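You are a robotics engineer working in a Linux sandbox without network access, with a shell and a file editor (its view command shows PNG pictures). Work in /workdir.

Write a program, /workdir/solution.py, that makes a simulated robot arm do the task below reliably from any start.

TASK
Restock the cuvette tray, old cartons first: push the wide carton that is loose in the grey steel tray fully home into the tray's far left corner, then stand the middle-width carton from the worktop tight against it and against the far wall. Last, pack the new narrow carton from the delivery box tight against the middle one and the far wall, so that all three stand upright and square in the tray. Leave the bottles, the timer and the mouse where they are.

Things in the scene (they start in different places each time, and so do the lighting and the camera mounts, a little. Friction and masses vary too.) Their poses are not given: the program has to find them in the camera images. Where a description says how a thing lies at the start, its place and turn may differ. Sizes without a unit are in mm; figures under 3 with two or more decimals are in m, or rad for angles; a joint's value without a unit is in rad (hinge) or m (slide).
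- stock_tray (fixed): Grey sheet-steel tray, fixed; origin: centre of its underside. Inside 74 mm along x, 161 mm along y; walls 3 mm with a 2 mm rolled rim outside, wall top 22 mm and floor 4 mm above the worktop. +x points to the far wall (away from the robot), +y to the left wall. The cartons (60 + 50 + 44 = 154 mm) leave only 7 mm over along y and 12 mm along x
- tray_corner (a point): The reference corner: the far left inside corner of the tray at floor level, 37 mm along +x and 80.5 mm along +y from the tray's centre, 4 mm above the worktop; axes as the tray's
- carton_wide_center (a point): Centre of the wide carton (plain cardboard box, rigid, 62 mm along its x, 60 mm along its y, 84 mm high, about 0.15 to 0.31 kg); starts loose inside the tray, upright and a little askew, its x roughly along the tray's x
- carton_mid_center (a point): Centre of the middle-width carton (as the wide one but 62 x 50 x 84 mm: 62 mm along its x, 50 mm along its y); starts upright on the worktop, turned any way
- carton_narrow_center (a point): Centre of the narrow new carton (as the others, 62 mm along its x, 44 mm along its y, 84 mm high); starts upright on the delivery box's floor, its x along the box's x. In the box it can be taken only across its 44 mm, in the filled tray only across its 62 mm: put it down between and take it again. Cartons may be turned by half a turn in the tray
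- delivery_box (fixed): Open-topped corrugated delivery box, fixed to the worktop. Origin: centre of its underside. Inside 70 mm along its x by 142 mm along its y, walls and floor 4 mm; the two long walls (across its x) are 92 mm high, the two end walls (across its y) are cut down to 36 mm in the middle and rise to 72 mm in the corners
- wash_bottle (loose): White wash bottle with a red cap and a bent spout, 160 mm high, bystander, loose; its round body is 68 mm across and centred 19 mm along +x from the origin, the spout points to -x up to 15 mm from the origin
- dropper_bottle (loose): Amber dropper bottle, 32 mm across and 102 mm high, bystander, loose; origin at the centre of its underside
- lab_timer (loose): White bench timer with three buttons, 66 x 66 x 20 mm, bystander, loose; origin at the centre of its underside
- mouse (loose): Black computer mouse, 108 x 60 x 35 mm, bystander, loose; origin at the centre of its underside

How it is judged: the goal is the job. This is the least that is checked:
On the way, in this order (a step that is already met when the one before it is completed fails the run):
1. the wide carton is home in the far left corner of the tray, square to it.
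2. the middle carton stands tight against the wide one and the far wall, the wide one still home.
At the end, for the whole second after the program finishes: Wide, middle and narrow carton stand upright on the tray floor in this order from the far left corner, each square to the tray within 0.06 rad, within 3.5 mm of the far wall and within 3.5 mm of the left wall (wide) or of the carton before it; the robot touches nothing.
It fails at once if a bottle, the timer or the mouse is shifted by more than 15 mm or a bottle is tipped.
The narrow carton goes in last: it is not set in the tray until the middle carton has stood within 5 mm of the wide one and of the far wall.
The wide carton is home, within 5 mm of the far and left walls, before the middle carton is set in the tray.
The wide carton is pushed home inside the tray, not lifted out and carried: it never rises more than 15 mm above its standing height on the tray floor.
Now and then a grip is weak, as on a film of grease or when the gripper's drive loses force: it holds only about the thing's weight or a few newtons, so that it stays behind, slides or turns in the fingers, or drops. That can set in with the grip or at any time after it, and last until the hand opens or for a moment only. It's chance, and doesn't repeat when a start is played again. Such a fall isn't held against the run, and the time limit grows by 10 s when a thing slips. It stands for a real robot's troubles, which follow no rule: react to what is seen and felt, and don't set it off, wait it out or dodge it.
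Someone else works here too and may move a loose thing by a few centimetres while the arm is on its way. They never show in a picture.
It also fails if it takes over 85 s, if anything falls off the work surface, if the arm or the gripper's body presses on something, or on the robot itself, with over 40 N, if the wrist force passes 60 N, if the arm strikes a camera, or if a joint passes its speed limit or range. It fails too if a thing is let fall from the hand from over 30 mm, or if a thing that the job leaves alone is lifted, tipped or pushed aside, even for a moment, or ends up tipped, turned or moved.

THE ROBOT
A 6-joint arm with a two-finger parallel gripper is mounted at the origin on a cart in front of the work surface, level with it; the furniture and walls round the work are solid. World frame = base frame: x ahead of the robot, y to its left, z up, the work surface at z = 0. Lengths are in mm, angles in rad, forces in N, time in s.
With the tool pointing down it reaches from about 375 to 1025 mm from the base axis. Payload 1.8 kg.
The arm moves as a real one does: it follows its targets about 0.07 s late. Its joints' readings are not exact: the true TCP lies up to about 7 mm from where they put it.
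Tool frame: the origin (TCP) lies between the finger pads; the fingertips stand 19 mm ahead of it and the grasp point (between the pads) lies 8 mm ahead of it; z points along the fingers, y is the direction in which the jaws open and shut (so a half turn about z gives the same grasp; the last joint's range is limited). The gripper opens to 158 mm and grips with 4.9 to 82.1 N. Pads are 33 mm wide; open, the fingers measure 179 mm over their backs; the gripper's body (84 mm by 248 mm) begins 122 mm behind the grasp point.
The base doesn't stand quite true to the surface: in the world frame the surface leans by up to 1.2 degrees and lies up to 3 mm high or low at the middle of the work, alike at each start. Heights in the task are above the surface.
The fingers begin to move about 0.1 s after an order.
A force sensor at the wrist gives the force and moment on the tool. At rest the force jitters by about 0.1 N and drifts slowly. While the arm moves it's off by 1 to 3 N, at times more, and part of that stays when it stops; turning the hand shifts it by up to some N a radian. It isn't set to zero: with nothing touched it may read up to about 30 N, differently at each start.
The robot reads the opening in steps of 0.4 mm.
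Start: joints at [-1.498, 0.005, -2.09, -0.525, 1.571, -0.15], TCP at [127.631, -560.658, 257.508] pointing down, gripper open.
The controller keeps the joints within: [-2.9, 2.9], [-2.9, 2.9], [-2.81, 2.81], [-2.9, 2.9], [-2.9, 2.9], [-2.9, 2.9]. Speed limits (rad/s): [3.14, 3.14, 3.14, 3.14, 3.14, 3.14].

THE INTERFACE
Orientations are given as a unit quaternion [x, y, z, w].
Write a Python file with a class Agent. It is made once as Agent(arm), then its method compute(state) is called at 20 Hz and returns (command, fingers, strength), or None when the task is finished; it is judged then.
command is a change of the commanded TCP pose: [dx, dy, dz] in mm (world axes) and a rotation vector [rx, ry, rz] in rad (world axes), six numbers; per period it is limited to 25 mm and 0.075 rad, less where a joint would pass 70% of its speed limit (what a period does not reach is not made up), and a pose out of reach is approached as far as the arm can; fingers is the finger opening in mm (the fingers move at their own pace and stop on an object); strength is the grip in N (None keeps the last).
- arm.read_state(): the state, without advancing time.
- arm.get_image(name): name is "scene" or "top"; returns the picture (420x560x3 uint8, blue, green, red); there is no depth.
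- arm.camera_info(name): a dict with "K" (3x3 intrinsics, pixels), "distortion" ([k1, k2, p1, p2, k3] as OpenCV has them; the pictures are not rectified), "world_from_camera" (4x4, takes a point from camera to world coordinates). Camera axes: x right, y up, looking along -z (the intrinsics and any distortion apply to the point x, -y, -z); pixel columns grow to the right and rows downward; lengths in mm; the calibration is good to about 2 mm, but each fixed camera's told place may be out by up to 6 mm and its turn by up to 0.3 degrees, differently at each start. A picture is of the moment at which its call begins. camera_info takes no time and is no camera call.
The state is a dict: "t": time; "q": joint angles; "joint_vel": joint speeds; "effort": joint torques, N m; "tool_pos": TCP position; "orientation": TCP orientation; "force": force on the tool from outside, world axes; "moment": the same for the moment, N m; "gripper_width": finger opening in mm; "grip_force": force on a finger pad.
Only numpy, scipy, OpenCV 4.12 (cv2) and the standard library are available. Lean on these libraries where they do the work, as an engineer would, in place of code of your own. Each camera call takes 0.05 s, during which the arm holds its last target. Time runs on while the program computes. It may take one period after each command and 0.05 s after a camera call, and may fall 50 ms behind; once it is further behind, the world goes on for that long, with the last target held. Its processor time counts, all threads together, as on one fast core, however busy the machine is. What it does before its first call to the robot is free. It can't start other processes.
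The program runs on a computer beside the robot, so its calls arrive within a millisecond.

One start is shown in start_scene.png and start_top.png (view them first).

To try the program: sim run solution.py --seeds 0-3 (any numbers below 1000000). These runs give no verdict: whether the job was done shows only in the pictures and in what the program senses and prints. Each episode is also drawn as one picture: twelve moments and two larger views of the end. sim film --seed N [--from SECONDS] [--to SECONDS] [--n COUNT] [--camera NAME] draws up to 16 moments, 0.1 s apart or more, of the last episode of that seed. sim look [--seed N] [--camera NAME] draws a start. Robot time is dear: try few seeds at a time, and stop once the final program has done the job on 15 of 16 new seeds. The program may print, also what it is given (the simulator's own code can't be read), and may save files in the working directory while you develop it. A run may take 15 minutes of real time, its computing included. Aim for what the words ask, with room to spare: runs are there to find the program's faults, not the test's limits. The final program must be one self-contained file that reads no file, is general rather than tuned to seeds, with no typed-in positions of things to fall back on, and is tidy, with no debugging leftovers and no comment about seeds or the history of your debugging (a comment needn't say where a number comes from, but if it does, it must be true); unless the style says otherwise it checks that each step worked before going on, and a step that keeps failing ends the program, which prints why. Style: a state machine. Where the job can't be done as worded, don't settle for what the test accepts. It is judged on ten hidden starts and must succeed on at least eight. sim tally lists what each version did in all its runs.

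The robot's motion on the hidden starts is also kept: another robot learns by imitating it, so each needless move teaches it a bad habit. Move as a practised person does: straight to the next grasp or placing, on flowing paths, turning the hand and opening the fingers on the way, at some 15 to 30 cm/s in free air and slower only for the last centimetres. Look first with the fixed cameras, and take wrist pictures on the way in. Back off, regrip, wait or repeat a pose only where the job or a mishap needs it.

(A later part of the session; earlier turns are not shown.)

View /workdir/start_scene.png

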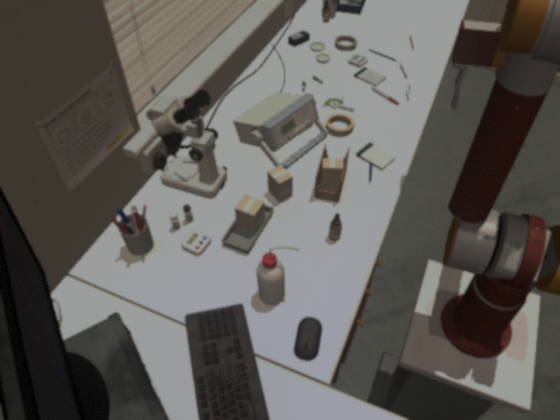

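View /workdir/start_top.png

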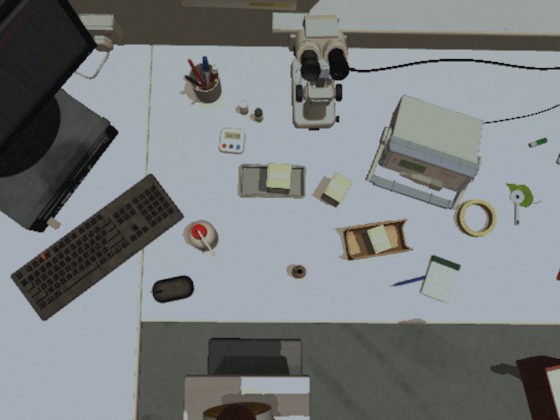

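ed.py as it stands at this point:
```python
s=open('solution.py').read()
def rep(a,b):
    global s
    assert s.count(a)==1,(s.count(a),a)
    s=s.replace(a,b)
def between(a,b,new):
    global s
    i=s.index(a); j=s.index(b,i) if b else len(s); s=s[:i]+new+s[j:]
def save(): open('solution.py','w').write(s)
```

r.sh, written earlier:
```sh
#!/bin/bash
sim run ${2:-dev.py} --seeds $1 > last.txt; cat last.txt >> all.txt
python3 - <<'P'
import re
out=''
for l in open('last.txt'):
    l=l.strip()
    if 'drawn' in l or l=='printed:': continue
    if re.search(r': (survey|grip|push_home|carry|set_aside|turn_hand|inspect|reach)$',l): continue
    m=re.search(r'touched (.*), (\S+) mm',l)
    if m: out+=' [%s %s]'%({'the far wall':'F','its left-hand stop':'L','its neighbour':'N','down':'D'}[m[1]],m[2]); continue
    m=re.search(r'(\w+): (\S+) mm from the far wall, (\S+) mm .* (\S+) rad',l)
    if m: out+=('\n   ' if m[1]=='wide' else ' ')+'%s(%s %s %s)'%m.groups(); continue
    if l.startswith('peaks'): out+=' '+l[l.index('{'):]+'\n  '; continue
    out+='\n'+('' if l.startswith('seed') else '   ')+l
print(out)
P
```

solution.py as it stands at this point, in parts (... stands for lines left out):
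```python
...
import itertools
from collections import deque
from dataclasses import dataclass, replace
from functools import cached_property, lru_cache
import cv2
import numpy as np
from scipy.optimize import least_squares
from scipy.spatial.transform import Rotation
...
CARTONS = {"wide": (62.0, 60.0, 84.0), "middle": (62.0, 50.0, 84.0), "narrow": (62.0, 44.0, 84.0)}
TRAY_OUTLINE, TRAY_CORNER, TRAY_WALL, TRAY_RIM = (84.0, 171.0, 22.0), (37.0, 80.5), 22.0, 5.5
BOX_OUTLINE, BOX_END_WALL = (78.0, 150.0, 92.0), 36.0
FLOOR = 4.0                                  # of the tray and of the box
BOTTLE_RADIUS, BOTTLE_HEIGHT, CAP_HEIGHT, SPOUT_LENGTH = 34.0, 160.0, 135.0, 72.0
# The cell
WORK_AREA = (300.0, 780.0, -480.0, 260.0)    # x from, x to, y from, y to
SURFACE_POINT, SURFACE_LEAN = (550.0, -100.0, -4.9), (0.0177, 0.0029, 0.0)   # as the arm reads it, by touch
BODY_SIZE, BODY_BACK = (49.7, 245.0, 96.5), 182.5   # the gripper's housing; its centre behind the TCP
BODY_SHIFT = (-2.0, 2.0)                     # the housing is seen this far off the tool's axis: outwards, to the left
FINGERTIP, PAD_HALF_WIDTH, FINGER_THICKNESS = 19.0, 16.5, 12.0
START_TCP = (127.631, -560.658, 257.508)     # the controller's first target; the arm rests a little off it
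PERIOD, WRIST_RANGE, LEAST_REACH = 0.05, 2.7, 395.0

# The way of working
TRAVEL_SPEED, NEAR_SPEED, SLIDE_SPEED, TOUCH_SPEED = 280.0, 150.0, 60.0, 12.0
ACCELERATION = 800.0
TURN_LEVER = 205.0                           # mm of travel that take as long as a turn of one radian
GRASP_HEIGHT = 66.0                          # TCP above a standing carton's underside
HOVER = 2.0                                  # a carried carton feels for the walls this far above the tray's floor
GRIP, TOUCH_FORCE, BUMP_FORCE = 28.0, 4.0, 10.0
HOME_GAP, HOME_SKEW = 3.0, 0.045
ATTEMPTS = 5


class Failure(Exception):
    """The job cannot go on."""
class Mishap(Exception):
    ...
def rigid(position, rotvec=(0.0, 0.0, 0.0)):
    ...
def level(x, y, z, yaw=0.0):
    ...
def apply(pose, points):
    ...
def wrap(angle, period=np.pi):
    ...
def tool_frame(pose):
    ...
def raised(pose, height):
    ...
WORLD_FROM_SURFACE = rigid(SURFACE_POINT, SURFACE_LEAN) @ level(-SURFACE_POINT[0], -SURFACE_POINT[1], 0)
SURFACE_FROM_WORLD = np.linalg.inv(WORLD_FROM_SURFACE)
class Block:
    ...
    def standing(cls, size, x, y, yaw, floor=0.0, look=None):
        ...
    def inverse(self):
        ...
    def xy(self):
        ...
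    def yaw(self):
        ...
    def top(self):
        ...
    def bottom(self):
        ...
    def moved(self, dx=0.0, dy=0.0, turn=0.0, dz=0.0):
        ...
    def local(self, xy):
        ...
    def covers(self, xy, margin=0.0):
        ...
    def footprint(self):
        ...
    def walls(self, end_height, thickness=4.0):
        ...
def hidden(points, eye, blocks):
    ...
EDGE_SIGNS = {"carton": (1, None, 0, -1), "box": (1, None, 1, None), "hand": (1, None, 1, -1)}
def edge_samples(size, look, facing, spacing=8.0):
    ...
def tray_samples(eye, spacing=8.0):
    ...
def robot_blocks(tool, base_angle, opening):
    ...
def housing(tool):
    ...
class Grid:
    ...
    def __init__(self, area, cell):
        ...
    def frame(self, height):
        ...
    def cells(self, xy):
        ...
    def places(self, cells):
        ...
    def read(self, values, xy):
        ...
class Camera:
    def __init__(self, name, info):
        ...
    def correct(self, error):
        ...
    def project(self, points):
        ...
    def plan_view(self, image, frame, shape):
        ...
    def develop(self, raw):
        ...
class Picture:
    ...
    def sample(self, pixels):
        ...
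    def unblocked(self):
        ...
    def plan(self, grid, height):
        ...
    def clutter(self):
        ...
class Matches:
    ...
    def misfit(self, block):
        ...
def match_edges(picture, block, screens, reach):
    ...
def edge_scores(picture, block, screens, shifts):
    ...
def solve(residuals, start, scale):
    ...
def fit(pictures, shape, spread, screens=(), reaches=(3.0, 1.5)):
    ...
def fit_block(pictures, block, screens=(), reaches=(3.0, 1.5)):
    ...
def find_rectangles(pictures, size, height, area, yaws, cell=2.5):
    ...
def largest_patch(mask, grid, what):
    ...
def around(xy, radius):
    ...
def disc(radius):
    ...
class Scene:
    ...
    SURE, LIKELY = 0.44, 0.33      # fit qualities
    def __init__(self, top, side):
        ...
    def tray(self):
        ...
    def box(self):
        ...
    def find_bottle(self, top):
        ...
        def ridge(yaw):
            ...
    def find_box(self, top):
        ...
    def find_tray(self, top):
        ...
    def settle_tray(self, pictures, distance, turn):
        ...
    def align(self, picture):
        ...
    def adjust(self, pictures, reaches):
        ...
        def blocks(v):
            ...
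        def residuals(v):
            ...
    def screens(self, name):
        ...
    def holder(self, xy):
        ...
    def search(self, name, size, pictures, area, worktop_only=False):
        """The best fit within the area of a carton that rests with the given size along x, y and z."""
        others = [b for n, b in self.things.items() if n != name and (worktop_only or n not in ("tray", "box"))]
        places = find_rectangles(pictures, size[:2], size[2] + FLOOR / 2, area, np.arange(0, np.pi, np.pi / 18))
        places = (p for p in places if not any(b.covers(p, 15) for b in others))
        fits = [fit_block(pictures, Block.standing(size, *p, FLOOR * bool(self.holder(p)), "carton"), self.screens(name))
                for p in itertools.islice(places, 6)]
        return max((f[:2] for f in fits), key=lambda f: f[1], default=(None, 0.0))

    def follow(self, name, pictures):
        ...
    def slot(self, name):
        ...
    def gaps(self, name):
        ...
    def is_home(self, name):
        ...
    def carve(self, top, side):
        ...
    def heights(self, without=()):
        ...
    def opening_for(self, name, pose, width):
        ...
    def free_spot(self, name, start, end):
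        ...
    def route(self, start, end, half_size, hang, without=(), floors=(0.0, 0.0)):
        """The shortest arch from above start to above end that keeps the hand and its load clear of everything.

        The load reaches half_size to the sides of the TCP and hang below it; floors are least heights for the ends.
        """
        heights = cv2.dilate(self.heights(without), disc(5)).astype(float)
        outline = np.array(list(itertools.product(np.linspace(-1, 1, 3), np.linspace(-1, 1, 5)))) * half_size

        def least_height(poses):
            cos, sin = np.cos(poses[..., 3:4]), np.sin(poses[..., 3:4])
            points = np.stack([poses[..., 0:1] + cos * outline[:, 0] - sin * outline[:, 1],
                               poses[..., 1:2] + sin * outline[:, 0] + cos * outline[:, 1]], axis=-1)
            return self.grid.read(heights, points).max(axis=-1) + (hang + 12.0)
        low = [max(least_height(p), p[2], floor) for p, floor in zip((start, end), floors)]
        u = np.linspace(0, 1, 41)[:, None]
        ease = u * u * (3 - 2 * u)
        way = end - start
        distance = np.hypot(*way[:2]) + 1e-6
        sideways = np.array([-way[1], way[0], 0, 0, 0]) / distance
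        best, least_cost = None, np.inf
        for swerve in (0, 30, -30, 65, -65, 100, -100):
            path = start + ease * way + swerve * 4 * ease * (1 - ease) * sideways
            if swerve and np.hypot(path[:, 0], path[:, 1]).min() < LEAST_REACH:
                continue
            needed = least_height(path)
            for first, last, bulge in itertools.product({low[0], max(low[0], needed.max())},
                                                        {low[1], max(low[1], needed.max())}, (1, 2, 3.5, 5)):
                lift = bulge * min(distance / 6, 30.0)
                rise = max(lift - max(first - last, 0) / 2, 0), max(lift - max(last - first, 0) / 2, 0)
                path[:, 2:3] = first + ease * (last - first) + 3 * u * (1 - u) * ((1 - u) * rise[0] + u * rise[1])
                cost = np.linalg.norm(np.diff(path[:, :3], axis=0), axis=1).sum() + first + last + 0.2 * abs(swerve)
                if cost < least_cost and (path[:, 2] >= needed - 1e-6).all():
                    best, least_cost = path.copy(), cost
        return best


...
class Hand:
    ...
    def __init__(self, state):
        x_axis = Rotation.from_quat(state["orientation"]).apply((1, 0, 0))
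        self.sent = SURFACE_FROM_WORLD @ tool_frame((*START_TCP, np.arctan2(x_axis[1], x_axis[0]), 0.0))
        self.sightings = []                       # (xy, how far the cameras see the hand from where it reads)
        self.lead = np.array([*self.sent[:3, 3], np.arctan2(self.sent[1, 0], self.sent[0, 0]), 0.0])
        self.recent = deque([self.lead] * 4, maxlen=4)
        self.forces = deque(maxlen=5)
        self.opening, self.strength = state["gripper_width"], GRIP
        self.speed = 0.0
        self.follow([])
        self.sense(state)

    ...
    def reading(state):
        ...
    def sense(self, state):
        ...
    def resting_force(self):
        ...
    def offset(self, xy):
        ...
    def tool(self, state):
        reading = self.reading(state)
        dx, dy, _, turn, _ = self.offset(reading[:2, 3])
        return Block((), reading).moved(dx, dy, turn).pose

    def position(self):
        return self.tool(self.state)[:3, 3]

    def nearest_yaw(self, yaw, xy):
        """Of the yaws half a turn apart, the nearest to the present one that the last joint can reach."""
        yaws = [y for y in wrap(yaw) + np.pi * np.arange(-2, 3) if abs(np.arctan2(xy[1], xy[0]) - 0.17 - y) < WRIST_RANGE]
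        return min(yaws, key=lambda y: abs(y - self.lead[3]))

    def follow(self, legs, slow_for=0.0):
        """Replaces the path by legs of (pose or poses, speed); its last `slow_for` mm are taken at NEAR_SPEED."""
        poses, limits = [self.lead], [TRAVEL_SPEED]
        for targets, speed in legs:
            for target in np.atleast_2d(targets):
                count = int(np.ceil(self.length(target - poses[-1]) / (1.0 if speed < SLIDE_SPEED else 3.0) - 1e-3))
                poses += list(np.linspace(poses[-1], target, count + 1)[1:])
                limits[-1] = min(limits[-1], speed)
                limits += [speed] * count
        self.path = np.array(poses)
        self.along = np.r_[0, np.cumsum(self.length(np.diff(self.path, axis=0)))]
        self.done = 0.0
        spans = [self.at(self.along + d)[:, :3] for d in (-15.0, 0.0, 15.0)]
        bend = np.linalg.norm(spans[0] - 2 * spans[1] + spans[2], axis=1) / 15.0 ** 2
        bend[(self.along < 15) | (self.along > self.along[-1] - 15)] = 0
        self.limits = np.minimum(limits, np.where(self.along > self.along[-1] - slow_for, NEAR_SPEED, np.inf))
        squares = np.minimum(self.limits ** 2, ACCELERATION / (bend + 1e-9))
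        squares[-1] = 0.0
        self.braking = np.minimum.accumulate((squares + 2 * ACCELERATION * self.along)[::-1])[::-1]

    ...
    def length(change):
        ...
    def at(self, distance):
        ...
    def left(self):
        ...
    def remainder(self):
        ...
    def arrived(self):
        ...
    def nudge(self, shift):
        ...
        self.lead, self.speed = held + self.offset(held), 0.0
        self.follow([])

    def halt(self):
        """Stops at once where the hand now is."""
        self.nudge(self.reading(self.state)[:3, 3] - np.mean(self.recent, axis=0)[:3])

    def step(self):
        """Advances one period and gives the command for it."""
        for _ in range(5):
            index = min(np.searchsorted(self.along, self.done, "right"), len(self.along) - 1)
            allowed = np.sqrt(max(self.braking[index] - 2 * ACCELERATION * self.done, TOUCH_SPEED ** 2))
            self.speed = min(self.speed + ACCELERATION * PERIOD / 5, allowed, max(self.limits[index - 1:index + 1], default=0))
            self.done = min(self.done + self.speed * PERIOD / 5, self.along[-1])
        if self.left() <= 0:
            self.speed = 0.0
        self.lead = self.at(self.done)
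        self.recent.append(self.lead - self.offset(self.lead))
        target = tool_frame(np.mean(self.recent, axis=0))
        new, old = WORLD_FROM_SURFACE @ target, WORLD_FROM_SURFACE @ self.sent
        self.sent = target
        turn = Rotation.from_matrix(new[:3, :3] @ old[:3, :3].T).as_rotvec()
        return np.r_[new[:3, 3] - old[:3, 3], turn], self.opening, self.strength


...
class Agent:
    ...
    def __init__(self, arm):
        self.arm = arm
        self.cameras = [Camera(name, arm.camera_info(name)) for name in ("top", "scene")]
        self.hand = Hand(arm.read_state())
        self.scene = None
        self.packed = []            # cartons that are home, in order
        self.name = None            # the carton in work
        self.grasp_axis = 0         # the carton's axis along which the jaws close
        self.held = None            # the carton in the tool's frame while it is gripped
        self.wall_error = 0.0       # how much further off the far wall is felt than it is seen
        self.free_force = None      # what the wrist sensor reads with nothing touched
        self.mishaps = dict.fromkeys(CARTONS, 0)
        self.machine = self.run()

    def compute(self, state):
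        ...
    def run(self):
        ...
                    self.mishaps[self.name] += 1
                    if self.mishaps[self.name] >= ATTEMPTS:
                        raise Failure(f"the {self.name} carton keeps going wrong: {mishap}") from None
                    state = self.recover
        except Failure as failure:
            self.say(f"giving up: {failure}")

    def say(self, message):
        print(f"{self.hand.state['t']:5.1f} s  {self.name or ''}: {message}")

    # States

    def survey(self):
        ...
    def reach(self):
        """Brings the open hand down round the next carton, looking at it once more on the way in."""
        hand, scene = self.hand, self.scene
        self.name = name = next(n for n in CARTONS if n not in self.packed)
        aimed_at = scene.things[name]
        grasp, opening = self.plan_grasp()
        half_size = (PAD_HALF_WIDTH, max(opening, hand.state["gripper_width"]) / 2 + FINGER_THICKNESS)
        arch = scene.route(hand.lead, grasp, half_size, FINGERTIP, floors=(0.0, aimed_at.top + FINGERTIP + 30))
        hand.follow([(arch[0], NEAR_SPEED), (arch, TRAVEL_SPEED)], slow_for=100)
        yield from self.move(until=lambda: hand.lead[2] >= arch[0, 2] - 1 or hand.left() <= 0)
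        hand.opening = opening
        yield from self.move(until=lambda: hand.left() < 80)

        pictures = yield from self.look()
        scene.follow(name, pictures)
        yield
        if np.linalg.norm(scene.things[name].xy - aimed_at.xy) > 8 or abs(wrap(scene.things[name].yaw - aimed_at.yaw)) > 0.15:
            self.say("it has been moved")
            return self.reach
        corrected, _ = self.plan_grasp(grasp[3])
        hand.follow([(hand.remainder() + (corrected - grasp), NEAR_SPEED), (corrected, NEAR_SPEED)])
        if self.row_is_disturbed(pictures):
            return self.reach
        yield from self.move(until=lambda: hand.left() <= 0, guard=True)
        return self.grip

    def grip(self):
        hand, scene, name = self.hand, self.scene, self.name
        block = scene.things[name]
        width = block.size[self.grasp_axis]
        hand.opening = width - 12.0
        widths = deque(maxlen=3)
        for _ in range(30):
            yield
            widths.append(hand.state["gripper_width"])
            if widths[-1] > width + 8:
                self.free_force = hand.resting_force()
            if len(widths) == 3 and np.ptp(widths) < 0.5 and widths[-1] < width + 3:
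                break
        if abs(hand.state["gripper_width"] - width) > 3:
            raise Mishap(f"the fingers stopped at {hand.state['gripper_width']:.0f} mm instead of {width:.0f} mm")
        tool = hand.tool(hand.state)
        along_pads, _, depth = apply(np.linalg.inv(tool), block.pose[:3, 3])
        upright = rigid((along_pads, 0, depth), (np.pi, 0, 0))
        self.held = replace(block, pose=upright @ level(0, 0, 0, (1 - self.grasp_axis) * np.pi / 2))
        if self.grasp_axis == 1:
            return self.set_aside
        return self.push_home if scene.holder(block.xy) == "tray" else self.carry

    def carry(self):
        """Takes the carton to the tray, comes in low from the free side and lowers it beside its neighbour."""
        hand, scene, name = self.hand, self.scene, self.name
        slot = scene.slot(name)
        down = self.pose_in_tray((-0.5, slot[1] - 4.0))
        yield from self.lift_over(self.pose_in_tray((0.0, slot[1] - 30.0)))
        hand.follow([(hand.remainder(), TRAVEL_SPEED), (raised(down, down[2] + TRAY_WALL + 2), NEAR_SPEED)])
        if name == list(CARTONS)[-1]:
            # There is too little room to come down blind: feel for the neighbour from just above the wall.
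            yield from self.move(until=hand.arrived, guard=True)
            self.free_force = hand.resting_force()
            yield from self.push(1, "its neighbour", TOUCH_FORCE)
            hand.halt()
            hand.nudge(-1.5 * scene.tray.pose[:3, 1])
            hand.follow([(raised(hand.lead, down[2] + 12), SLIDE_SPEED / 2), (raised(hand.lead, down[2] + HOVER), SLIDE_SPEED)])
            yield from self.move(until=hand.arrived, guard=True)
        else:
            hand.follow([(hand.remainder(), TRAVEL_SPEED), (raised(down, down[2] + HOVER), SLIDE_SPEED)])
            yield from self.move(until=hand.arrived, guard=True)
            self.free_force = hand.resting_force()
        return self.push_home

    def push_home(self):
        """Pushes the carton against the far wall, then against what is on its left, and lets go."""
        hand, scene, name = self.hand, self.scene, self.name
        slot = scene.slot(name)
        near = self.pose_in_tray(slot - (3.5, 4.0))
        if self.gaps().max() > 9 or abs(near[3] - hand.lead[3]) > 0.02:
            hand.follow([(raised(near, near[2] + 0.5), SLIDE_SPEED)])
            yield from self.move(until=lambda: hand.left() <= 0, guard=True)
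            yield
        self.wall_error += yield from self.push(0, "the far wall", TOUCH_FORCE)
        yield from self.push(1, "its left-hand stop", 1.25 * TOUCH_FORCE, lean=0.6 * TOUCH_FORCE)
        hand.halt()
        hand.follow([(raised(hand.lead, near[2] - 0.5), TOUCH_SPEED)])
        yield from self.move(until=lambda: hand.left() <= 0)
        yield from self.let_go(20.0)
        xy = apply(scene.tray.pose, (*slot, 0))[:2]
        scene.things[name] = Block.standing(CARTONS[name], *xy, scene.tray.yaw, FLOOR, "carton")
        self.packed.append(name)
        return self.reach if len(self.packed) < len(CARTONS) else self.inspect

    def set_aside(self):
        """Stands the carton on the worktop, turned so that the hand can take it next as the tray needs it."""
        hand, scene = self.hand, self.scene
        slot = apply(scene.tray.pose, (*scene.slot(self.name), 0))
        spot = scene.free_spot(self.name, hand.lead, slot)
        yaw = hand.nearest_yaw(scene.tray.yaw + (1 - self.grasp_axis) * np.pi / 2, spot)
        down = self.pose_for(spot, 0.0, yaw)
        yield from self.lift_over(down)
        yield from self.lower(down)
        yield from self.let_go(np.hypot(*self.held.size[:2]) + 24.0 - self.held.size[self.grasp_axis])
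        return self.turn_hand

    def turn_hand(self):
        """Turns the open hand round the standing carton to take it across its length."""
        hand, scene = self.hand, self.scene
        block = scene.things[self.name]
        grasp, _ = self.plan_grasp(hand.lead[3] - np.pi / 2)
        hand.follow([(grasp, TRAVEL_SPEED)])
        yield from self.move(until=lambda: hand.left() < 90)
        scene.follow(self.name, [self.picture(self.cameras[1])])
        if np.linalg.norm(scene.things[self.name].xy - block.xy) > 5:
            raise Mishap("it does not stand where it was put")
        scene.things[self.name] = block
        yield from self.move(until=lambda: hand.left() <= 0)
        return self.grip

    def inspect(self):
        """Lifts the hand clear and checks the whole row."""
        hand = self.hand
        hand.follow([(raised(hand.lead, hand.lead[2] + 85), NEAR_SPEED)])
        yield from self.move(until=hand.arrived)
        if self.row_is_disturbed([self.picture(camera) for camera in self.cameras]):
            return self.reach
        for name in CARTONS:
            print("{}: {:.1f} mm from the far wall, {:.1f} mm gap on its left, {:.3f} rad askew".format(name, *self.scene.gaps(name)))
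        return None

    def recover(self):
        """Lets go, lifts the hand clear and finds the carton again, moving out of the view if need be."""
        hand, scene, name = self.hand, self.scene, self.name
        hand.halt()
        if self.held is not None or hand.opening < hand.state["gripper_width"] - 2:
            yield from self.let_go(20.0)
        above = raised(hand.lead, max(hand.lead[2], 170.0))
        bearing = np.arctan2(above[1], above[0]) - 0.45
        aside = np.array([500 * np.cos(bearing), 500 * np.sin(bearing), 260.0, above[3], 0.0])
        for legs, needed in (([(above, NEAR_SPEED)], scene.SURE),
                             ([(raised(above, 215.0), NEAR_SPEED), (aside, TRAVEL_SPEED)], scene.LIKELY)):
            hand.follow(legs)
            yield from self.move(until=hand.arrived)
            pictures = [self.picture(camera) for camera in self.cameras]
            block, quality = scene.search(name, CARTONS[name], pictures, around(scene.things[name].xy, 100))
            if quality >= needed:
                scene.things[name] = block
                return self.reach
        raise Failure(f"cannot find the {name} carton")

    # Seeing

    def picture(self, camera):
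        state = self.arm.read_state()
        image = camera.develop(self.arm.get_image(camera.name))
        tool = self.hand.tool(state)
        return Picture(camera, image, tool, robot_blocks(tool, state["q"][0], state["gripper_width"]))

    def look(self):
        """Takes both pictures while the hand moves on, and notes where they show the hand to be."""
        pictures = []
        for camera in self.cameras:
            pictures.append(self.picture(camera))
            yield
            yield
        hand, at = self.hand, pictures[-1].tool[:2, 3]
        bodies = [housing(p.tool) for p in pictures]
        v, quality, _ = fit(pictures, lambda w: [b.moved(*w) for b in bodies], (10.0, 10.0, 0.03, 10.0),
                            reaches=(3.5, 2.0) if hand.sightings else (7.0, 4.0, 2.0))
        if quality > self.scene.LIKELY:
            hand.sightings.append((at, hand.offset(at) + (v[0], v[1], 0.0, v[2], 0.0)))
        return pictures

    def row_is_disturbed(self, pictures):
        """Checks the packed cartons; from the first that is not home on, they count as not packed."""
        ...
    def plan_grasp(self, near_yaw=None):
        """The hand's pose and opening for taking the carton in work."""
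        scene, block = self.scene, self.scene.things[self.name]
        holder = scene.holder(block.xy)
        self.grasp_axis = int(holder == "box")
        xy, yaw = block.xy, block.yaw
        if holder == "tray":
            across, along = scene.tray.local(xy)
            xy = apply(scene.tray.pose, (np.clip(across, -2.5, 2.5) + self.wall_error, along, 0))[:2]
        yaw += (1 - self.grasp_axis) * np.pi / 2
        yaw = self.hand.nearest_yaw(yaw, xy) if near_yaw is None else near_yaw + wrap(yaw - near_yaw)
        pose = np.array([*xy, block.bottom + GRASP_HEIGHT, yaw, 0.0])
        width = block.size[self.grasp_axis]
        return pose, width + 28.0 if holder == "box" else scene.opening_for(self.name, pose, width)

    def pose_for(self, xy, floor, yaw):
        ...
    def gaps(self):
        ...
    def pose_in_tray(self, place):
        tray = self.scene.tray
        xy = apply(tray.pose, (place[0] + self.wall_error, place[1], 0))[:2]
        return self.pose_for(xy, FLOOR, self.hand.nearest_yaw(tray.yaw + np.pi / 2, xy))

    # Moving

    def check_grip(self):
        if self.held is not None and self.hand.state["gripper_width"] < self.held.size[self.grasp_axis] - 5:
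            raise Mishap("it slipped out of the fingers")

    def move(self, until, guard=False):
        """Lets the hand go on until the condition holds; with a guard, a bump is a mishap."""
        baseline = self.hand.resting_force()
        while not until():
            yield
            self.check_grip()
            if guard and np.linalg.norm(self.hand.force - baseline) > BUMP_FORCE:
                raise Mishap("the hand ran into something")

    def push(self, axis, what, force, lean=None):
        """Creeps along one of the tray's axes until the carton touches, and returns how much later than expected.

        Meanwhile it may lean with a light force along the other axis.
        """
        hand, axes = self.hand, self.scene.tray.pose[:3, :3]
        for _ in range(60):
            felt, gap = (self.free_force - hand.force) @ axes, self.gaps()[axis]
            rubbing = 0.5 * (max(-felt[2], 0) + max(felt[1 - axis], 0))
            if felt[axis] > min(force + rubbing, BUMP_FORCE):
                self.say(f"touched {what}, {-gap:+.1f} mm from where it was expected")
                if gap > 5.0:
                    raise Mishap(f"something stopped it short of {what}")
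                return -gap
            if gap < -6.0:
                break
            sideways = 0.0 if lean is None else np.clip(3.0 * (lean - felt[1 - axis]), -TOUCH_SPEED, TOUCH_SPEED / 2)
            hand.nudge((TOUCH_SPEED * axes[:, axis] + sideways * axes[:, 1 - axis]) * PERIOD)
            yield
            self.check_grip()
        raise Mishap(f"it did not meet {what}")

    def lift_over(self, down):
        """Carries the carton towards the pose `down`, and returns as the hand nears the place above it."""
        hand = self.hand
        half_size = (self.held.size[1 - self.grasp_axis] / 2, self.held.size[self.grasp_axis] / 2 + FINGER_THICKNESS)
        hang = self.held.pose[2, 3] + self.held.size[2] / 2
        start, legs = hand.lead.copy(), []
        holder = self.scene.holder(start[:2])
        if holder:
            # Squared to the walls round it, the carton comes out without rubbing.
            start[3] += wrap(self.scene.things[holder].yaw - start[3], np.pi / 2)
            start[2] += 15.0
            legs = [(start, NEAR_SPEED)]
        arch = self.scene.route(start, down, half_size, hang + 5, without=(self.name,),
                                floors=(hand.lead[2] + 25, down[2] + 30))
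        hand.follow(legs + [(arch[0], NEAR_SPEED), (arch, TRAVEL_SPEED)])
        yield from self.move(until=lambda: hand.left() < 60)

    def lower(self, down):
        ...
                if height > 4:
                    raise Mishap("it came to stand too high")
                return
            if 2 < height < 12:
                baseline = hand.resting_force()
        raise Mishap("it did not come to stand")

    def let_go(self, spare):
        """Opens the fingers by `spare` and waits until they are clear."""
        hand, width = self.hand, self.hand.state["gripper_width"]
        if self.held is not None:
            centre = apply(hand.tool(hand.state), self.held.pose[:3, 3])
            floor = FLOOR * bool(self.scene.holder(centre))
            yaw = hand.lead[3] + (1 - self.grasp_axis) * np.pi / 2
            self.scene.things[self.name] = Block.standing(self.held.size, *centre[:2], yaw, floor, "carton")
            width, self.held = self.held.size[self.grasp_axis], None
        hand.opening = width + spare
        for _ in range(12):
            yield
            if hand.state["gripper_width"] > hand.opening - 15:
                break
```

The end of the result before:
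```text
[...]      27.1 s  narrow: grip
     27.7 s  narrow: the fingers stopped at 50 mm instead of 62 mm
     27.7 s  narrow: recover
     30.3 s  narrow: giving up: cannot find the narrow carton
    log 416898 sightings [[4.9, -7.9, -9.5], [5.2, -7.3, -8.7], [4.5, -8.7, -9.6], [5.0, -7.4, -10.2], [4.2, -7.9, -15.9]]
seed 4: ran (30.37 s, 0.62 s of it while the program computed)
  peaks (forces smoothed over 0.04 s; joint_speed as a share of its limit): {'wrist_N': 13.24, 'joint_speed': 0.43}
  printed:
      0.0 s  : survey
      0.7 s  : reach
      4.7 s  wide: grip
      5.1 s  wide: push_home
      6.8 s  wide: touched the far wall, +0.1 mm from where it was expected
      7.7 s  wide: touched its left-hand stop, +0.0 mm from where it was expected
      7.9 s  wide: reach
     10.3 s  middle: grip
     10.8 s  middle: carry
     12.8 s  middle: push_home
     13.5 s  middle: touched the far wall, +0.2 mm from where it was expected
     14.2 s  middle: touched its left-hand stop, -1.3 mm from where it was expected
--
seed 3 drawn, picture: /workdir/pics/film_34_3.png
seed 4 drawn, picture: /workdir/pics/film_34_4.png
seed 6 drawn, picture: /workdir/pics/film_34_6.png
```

```bash
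cd /workdir; python3 - <<'E'
from ed import *
rep('GRIP, TOUCH_FORCE, BUMP_FORCE = 28.0, 4.0, 10.0','''FIRST_GRIP, GRIP, TOUCH_FORCE, BUMP_FORCE = 12.0, 20.0, 4.0, 10.0
MOST_SLIP = 35.0                             # how far a carton can sink in the fingers and still be held''')
rep('280.0, 150.0, 60.0, 12.0','280.0, 150.0, 60.0, 14.0')
# search: yaw inside holders
rep('''        places = (p for p in places if not any(b.covers(p, 15) for b in others))
''','''
        def possible(place):
            holder = self.holder(place)
            crosswise = holder and abs(wrap(place[2] - self.things[holder].yaw)) > np.pi / 4
            return not crosswise and not any(b.covers(place, 15) for b in others)
''')
rep('itertools.islice(places, 6)','itertools.islice(filter(possible, places), 6)')
rep('''        heights = cv2.dilate(self.heights(without), disc(5)).astype(float)
''','''        heights = np.maximum(self.heights(without), (self.bystanders + 20.0) * (self.bystanders > 100))
        heights = cv2.dilate(heights, disc(5))
''')
# hand
between('''    def nearest_yaw(''','''    def follow(self, legs''','''    def nearest_yaw(self, yaw, xy):
        """Of the yaws half a turn apart, the nearest to the present one; the last joint's ends are shunned."""
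        def cost(option):
            last_joint = abs(np.arctan2(xy[1], xy[0]) - np.arcsin(SHOULDER_OFFSET / np.hypot(*xy[:2])) - option)
            return abs(option - self.lead[3]) + 0.1 * last_joint + 10 * (last_joint > WRIST_RANGE)
        return min(wrap(yaw) + np.pi * np.arange(-2, 3), key=cost)

    def is_astray(self):
        """Whether the TCP is far from every target it was lately given."""
        return np.linalg.norm(np.array(self.trail) - self.reading(self.state)[:3, 3], axis=1).min() > 20

''')
rep('PERIOD, WRIST_RANGE, LEAST_REACH = 0.05, 2.7, 395.0','PERIOD, WRIST_RANGE, SHOULDER_OFFSET, LEAST_REACH = 0.05, 2.7, 85.0, 395.0')
rep('''        self.forces = deque(maxlen=5)
''','''        self.trail = deque([self.lead[:3]] * 6, maxlen=6)
        self.trim = np.zeros(2)                   # makes up for the joints' friction on the way down
        self.forces = deque(maxlen=5)
''')
rep('''        self.nudge(self.reading(self.state)[:3, 3] - np.mean(self.recent, axis=0)[:3])
''','''        self.nudge(self.reading(self.state)[:3, 3] - np.mean(self.recent, axis=0)[:3])
        self.trim = np.zeros(2)
''')
rep('''        target = tool_frame(np.mean(self.recent, axis=0))
''','''        pose = np.mean(self.recent, axis=0)
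        self.trail.append(pose[:3].copy())
        lately = self.trail[-1] - self.trail[-5]
        if np.hypot(*lately[:2]) < 0.5 and lately[2] < -5:
            self.trim = np.clip(self.trim + 0.15 * (pose[:2] - self.reading(self.state)[:2, 3]), -3, 3)
        elif np.hypot(*lately[:2]) > 4:
            self.trim *= 0.7
        target = tool_frame(pose + np.r_[self.trim, 0, 0, 0])
''')
between('''    def grip(self)''','''    # Seeing''','''    def grip(self):
        """Closes the fingers, lightly at first so that the carton can settle between them."""
        hand, scene = self.hand, self.scene
        block = scene.things[self.name]
        width = block.size[self.grasp_axis]
        hand.opening, hand.strength = width - 12.0, FIRST_GRIP
        widths = deque([np.inf], maxlen=2)
        for _ in range(20):
            yield
            widths.append(hand.state["gripper_width"])
            if widths[-1] > width + 8:
                self.free_force = hand.resting_force()
            else:
                hand.strength = GRIP
                if widths[0] - widths[1] < 0.5 and widths[1] < width + 3:
                    break
        if abs(widths[-1] - width) > 3:
            raise Mishap(f"the fingers stopped at {widths[-1]:.0f} mm instead of {width:.0f} mm")
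        along_pads, _, depth = apply(np.linalg.inv(hand.tool(hand.state)), block.pose[:3, 3])
        upright = rigid((along_pads, 0, depth), (np.pi, 0, 0))
        self.held = replace(block, pose=upright @ level(0, 0, 0, (1 - self.grasp_axis) * np.pi / 2))
        self.aloft = self.in_doubt = False
        if self.grasp_axis == 1:
            return self.set_aside
        return self.push_home if scene.holder(block.xy) == "tray" else self.carry

    def carry(self):
        """Takes the carton to the tray, comes in low from the free side and lowers it beside its neighbour."""
        hand, scene = self.hand, self.scene
        slot = scene.slot(self.name)
        entry = self.pose_in_tray((-0.5, slot[1] - 4.0))
        floor_height = entry[2]
        yield from self.lift_over(self.pose_in_tray((0.0, slot[1] - 30.0)))
        legs = [(hand.remainder(), TRAVEL_SPEED), (raised(entry, floor_height + TRAY_WALL + 2), NEAR_SPEED)]
        if self.name == list(CARTONS)[-1]:
            # There is too little room to come down blind: feel for the neighbour from just above the wall.
            hand.follow(legs)
            yield from self.move(until=hand.arrived, guard=True)
            self.free_force = hand.resting_force()
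            yield from self.push(1, "its neighbour", TOUCH_FORCE)
            hand.halt()
            hand.nudge(-1.5 * scene.tray.pose[:3, 1])
            entry, legs = hand.lead, []
        inwards = 2.5 * np.r_[scene.tray.pose[:3, 0], 0, 0]
        hand.follow(legs + [(raised(entry, floor_height + 12), SLIDE_SPEED),
                            (raised(entry + inwards, floor_height + HOVER), SLIDE_SPEED)])
        yield from self.move(until=lambda: hand.position()[2] < floor_height + 14, guard=True)
        self.aloft = False
        yield from self.move(until=hand.arrived, guard=True)
        if legs:
            self.free_force = hand.resting_force()
        return self.push_home

    def push_home(self):
        """Pushes the carton against the far wall, then against what is on its left, and lets go."""
        hand, scene, name = self.hand, self.scene, self.name
        slot = scene.slot(name)
        near = self.pose_in_tray(slot - (3.0, 3.5))
        if self.gaps().max() > 9 or abs(near[3] - hand.lead[3]) > 0.02:
            hand.follow([(raised(near, near[2] + 0.5), SLIDE_SPEED)])
            yield from self.move(until=lambda: hand.left() <= 0, guard=True)
            yield
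        self.wall_error += yield from self.push(0, "the far wall", TOUCH_FORCE)
        yield from self.push(1, "its left-hand stop", 1.25 * TOUCH_FORCE, lean=0.6 * TOUCH_FORCE)
        hand.halt()
        hand.follow([(raised(hand.lead, near[2] - 0.5), TOUCH_SPEED)])
        yield from self.move(until=lambda: hand.left() <= 0)
        self.packed.append(name)
        yield from self.let_go(20.0, look_ahead=True)
        xy = apply(scene.tray.pose, (*slot, 0))[:2]
        scene.things[name] = Block.standing(CARTONS[name], *xy, scene.tray.yaw, FLOOR, "carton")
        return self.reach if self.next_carton() else self.inspect

    def set_aside(self):
        """Stands the carton on the worktop, turned so that the hand can take it next as the tray needs it."""
        hand, scene = self.hand, self.scene
        slot = apply(scene.tray.pose, (*scene.slot(self.name), 0))
        spot = scene.free_spot(self.name, hand.lead, slot)
        down = self.pose_for(spot, 0.0, hand.nearest_yaw(scene.tray.yaw + (1 - self.grasp_axis) * np.pi / 2, spot))
        yield from self.lift_over(down)
        sunk = yield from self.lower(down)
        yield from self.let_go(np.hypot(*self.held.size[:2]) + 24.0 - self.held.size[self.grasp_axis])
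        return self.find_again if self.in_doubt or sunk > 3 else self.turn_hand

    def turn_hand(self):
        """Turns the open hand round the standing carton to take it across its length."""
        hand, scene = self.hand, self.scene
        block = scene.things[self.name]
        hand.follow([(self.plan_grasp()[0], TRAVEL_SPEED)])
        yield from self.move(until=lambda: hand.left() < 60)
        scene.follow(self.name, [self.picture(self.cameras[1])])
        if np.linalg.norm(scene.things[self.name].xy - block.xy) > 6:
            raise Mishap("it does not stand where it was put")
        scene.things[self.name] = block
        yield from self.move(until=lambda: hand.left() <= 0)
        return self.grip

    def inspect(self):
        """Lifts the hand clear and checks the whole row."""
        hand = self.hand
        hand.follow([(raised(hand.lead, hand.lead[2] + 100), NEAR_SPEED)])
        yield from self.move(until=hand.arrived)
        if self.row_is_disturbed([self.picture(camera) for camera in self.cameras]):
            return self.reach
        for name in CARTONS:
            print("{}: {:.1f} mm from the far wall, {:.1f} mm gap on its left, {:.3f} rad askew".format(name, *self.scene.gaps(name)))
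        return None

    def recover(self):
        """After a mishap: a carton that is still held in the air is put down; otherwise the hand just opens."""
        hand = self.hand
        if self.held is not None and self.aloft and self.is_gripped():
            hand.halt()
            self.in_doubt = True
            return self.set_aside
        hand.brake()
        if self.held is not None or hand.opening < hand.state["gripper_width"] + 1:
            yield from self.let_go(20.0)
        yield from self.move(until=hand.arrived)
        return self.find_again

    def find_again(self):
        """Lifts the hand clear and looks for the carton, moving out of the view if need be."""
        hand, scene, name = self.hand, self.scene, self.name
        above = raised(hand.lead, max(hand.lead[2], 170.0))
        bearing = np.arctan2(above[1], above[0]) - 0.45
        xy = 500 * np.array([np.cos(bearing), np.sin(bearing)])
        aside = np.array([*xy, 260.0, hand.nearest_yaw(above[3], xy), 0.0])
        for legs, needed in (([(above, NEAR_SPEED)], scene.SURE),
                             ([(raised(above, max(above[2], 215.0)), NEAR_SPEED), (aside, TRAVEL_SPEED)], scene.LIKELY)):
            hand.follow(legs)
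            yield from self.move(until=hand.arrived)
            pictures = [self.picture(camera) for camera in self.cameras]
            fits = [fit_block(pictures, scene.things[name], scene.screens(name))[:2],
                    scene.search(name, CARTONS[name], pictures, around(scene.things[name].xy, 150))]
            block, quality = max(fits, key=lambda f: f[1])
            if quality >= needed:
                scene.things[name] = block
                return self.reach
        raise Failure(f"cannot find the {name} carton standing")

''')
rep('''    def step(self):''','''    def brake(self):
        """Stops as soon as is gentle."""
        if self.speed <= NEAR_SPEED:
            self.halt()
        else:
            self.follow([(self.at(self.done + self.speed ** 2 / (4 * ACCELERATION)), self.speed)])

    def step(self):''')
rep('''        self.wall_error = 0.0 ''','''        self.aloft = False          # whether letting go of it now would drop it
        self.in_doubt = False       # whether it may have shifted in the fingers
        self.wall_error = 0.0 ''')
rep('''next(n for n in CARTONS if n not in self.packed)
''','''self.next_carton()
''')
rep('''    def say(self''','''    def next_carton(self):
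        return next((name for name in CARTONS if name not in self.packed), None)

    def say(self''')
rep('''np.clip(across, -2.5, 2.5) + self.wall_error''','''np.clip(across, -4.5, 4.5) + self.wall_error''')
between('''    def check_grip(self)''','''    def push(self''','''    def is_gripped(self):
        return self.hand.state["gripper_width"] > self.held.size[self.grasp_axis] - 5

    def watch(self):
        if self.held is not None and not self.is_gripped():
            raise Mishap("it slipped out of the fingers")
        if self.hand.is_astray():
            raise Mishap("the arm does not follow")

    def move(self, until, guard=False):
        """Lets the hand go on until the condition holds; with a guard, a bump is a mishap."""
        hand = self.hand
        baseline = hand.resting_force() if self.held is None or self.aloft else self.free_force
        least = np.inf          # a carton gripped on a floor may start out pressed against it
        while not until():
            yield
            self.watch()
            force = np.linalg.norm(hand.force - baseline)
            least = min(least, force)
            if guard and force > least + BUMP_FORCE:
                hand.halt()
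                raise Mishap("the hand ran into something")

''')
import ed
ed.s=ed.s.replace('self.check_grip()','self.watch()')
between('''        hang = self.held.pose[2, 3]''','''    def let_go''','''        hang = self.held.pose[2, 3] + self.held.size[2] / 2 + (MOST_SLIP if self.in_doubt else 5.0)
        start, legs = hand.lead.copy(), []
        if self.scene.holder(start[:2]) == "box" and not self.aloft:
            # Squared to the walls round it, the carton comes out without rubbing.
            start[3] += wrap(self.scene.box.yaw - start[3])
            start[2] += 15.0
            legs = [(start, NEAR_SPEED)]
        arch = self.scene.route(start, down, half_size, hang, without=(self.name,),
                                floors=(hand.lead[2] + 25, down[2] + 30))
        hand.follow(legs + [(arch[0], NEAR_SPEED), (arch, TRAVEL_SPEED)])
        self.aloft = True
        yield from self.move(until=lambda: hand.left() < 60)

    def lower(self, down):
        """Goes on down to the pose `down` until the carton is felt to stand. Returns how much sooner that was."""
        hand = self.hand
        hand.follow([(hand.remainder(), TRAVEL_SPEED),
                     (raised(down, down[2] + 14 + MOST_SLIP * self.in_doubt), NEAR_SPEED),
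                     (raised(down, down[2] + 2.5), SLIDE_SPEED), (raised(down, down[2] - 5), TOUCH_SPEED)])
        baseline = hand.resting_force()
        while not hand.arrived():
            yield
            self.watch()
            height = hand.position()[2] - down[2]
            if hand.force[2] - baseline[2] > (TOUCH_FORCE if height < 3 else BUMP_FORCE):
                hand.halt()
                self.say(f"touched down, {height:+.1f} mm from where it was expected")
                if height > MOST_SLIP + 8:
                    raise Mishap("it met something above the worktop")
                return height
            if 2 < height < 12:
                baseline = hand.resting_force()
        self.aloft = False
        raise Mishap("it was not felt to stand")

''')
between('''    def let_go''',None,'''    def let_go(self, spare, look_ahead=False):
        """Opens the fingers by `spare` and waits until they are clear, meanwhile looking at the next carton."""
        hand, width = self.hand, self.hand.state["gripper_width"]
        if self.held is not None:
            centre = apply(hand.tool(hand.state), self.held.pose[:3, 3])
            floor = FLOOR * bool(self.scene.holder(centre))
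            yaw = hand.lead[3] + (1 - self.grasp_axis) * np.pi / 2
            self.scene.things[self.name] = Block.standing(self.held.size, *centre[:2], yaw, floor, "carton")
            width, self.held = self.held.size[self.grasp_axis], None
        hand.opening = width + spare
        yield
        if look_ahead and self.next_carton():
            self.scene.follow(self.next_carton(), [self.picture(camera) for camera in self.cameras])
        for _ in range(12):
            if hand.state["gripper_width"] > hand.opening - 15:
                break
            yield
''')
save()
E
./r.sh 3,7,8,9,10,11
```

```text

seed 3: ran (39.75 s, 0.7 s of it while the program computed) {'wrist_N': 20.3, 'joint_speed': 0.55}; upsets: ['carton_mid was moved 25 mm at 1.9 s']
   [F +1.0] [L -0.9]
   10.1 s  middle: it slipped out of the fingers
   10.1 s  middle: recover
   10.4 s  middle: find_again [F -0.5] [L -1.2]
   22.0 s  narrow: it slipped out of the fingers
   22.0 s  narrow: recover
   22.2 s  narrow: find_again [D -0.1] [N -0.0] [F +0.7] [L +0.1]
   wide(-0.4 0.3 0.016) middle(-0.8 0.7 0.020) narrow(-0.0 -0.0 0.000)
   log 416898 sightings [[4.9, -7.9, -9.9], [5.0, -7.5, -9.2], [3.0, -6.9, 3.2], [4.1, -7.9, -14.8], [3.1, -7.9, -7.0]]
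seed 7: ran (33.03 s, 0.68 s of it while the program computed) {'wrist_N': 21.0, 'joint_speed': 0.44}
   [F -0.4] [L +0.7] [F -0.3] [L +4.6] [D +0.7] [N -0.7]
   26.7 s  narrow: the hand ran into something
   26.7 s  narrow: recover
   26.8 s  narrow: find_again [F -0.7] [L +0.9]
   wide(0.3 0.2 -0.008) middle(0.3 0.4 -0.004) narrow(0.0 -0.0 0.000)
   log 416707 sightings [[2.9, -3.1, -5.0], [3.4, -3.4, -9.3], [2.1, -4.5, -13.2], [2.4, -0.9, -13.3]]
seed 8: ran (28.35 s, 0.65 s of it while the program computed) {'wrist_N': 22.24, 'joint_speed': 0.5}; upsets: ['carton_mid was moved 16 mm at 3.0 s']
   [F +0.4] [L +0.4] [F +1.1] [L -0.5] [D +0.3] [N +0.3] [F +0.1] [L +0.4]
   wide(0.1 -0.7 0.011) middle(-0.6 0.9 0.015) narrow(0.0 0.0 0.000)
   log 390859 sightings [[8.4, -7.1, -15.0], [8.5, -3.6, -17.4], [6.1, -8.8, -13.7]]
seed 9: ran (50.7 s, 0.6 s of it while the program computed) {'wrist_N': 27.74, 'joint_speed': 0.49}; upsets: ['carton_mid was moved 22 mm at 8.6 s']
   [F -2.4] [L -0.4]
   9.2 s  middle: it has been moved [F +1.2] [L +0.1] [D +0.4] [N -0.5] [F -0.2] [L -0.7]
   30.4 s  narrow: the middle carton is not home: gaps -0.0 and -10.8 mm, skew -0.002 [F +1.1]
   32.5 s  middle: it did not meet its left-hand stop
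   32.5 s  middle: recover
   32.6 s  middle: find_again [F -0.4] [L +2.6]
   40.8 s  narrow: the middle carton is not home: gaps 0.0 and -8.8 mm, skew -0.001 [F +0.6]
   42.5 s  middle: it did not meet its left-hand stop
   42.5 s  middle: recover
   42.6 s  middle: find_again [F -0.2] [L -5.2]
   49.4 s  middle: something stopped it short of its left-hand stop
   49.4 s  middle: giving up: the middle carton keeps going wrong: something stopped it short of its left-hand stop
   log 389586 sightings [[6.2, -3.3, -12.9], [7.5, 0.5, -16.1], [7.4, 0.6, -13.5], [6.6, -2.9, -19.9], [8.1, -2.5, -12.7], [6.8, -2.8, -12.2], [8.4, -2.4, -15.0], [7.8, -1.8, -15.7], [6.8, -2.7, -12.9]]
seed 10: ran (31.22 s, 0.62 s of it while the program computed) {'wrist_N': 21.38, 'joint_speed': 0.43}
   [F +2.3] [L +0.5] [F -0.6] [L -3.5] [D +0.7] [N -0.8] [F +0.2] [L -0.5]
   wide(0.3 -0.5 0.011) middle(0.5 1.0 -0.026) narrow(0.0 -0.0 0.000)
   log 404594 sightings [[6.9, -4.6, -14.6], [5.4, -0.9, -21.9], [3.3, -2.8, -10.7]]
seed 11: ran (32.92 s, 0.62 s of it while the program computed) {'wrist_N': 25.04, 'joint_speed': 0.55}
   [F +0.0] [L +1.5] [F -0.6] [L -2.4] [D +0.6] [N -0.2] [F +0.1] [L +0.3]
   wide(0.3 -1.5 0.001) middle(-0.0 1.0 0.000) narrow(-0.0 -0.0 0.000)
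   log 392914 sightings [[-1.5, -8.8, -11.3], [-1.1, -5.3, -17.2], [-2.0, -4.2, -9.2]]
   6 run
```

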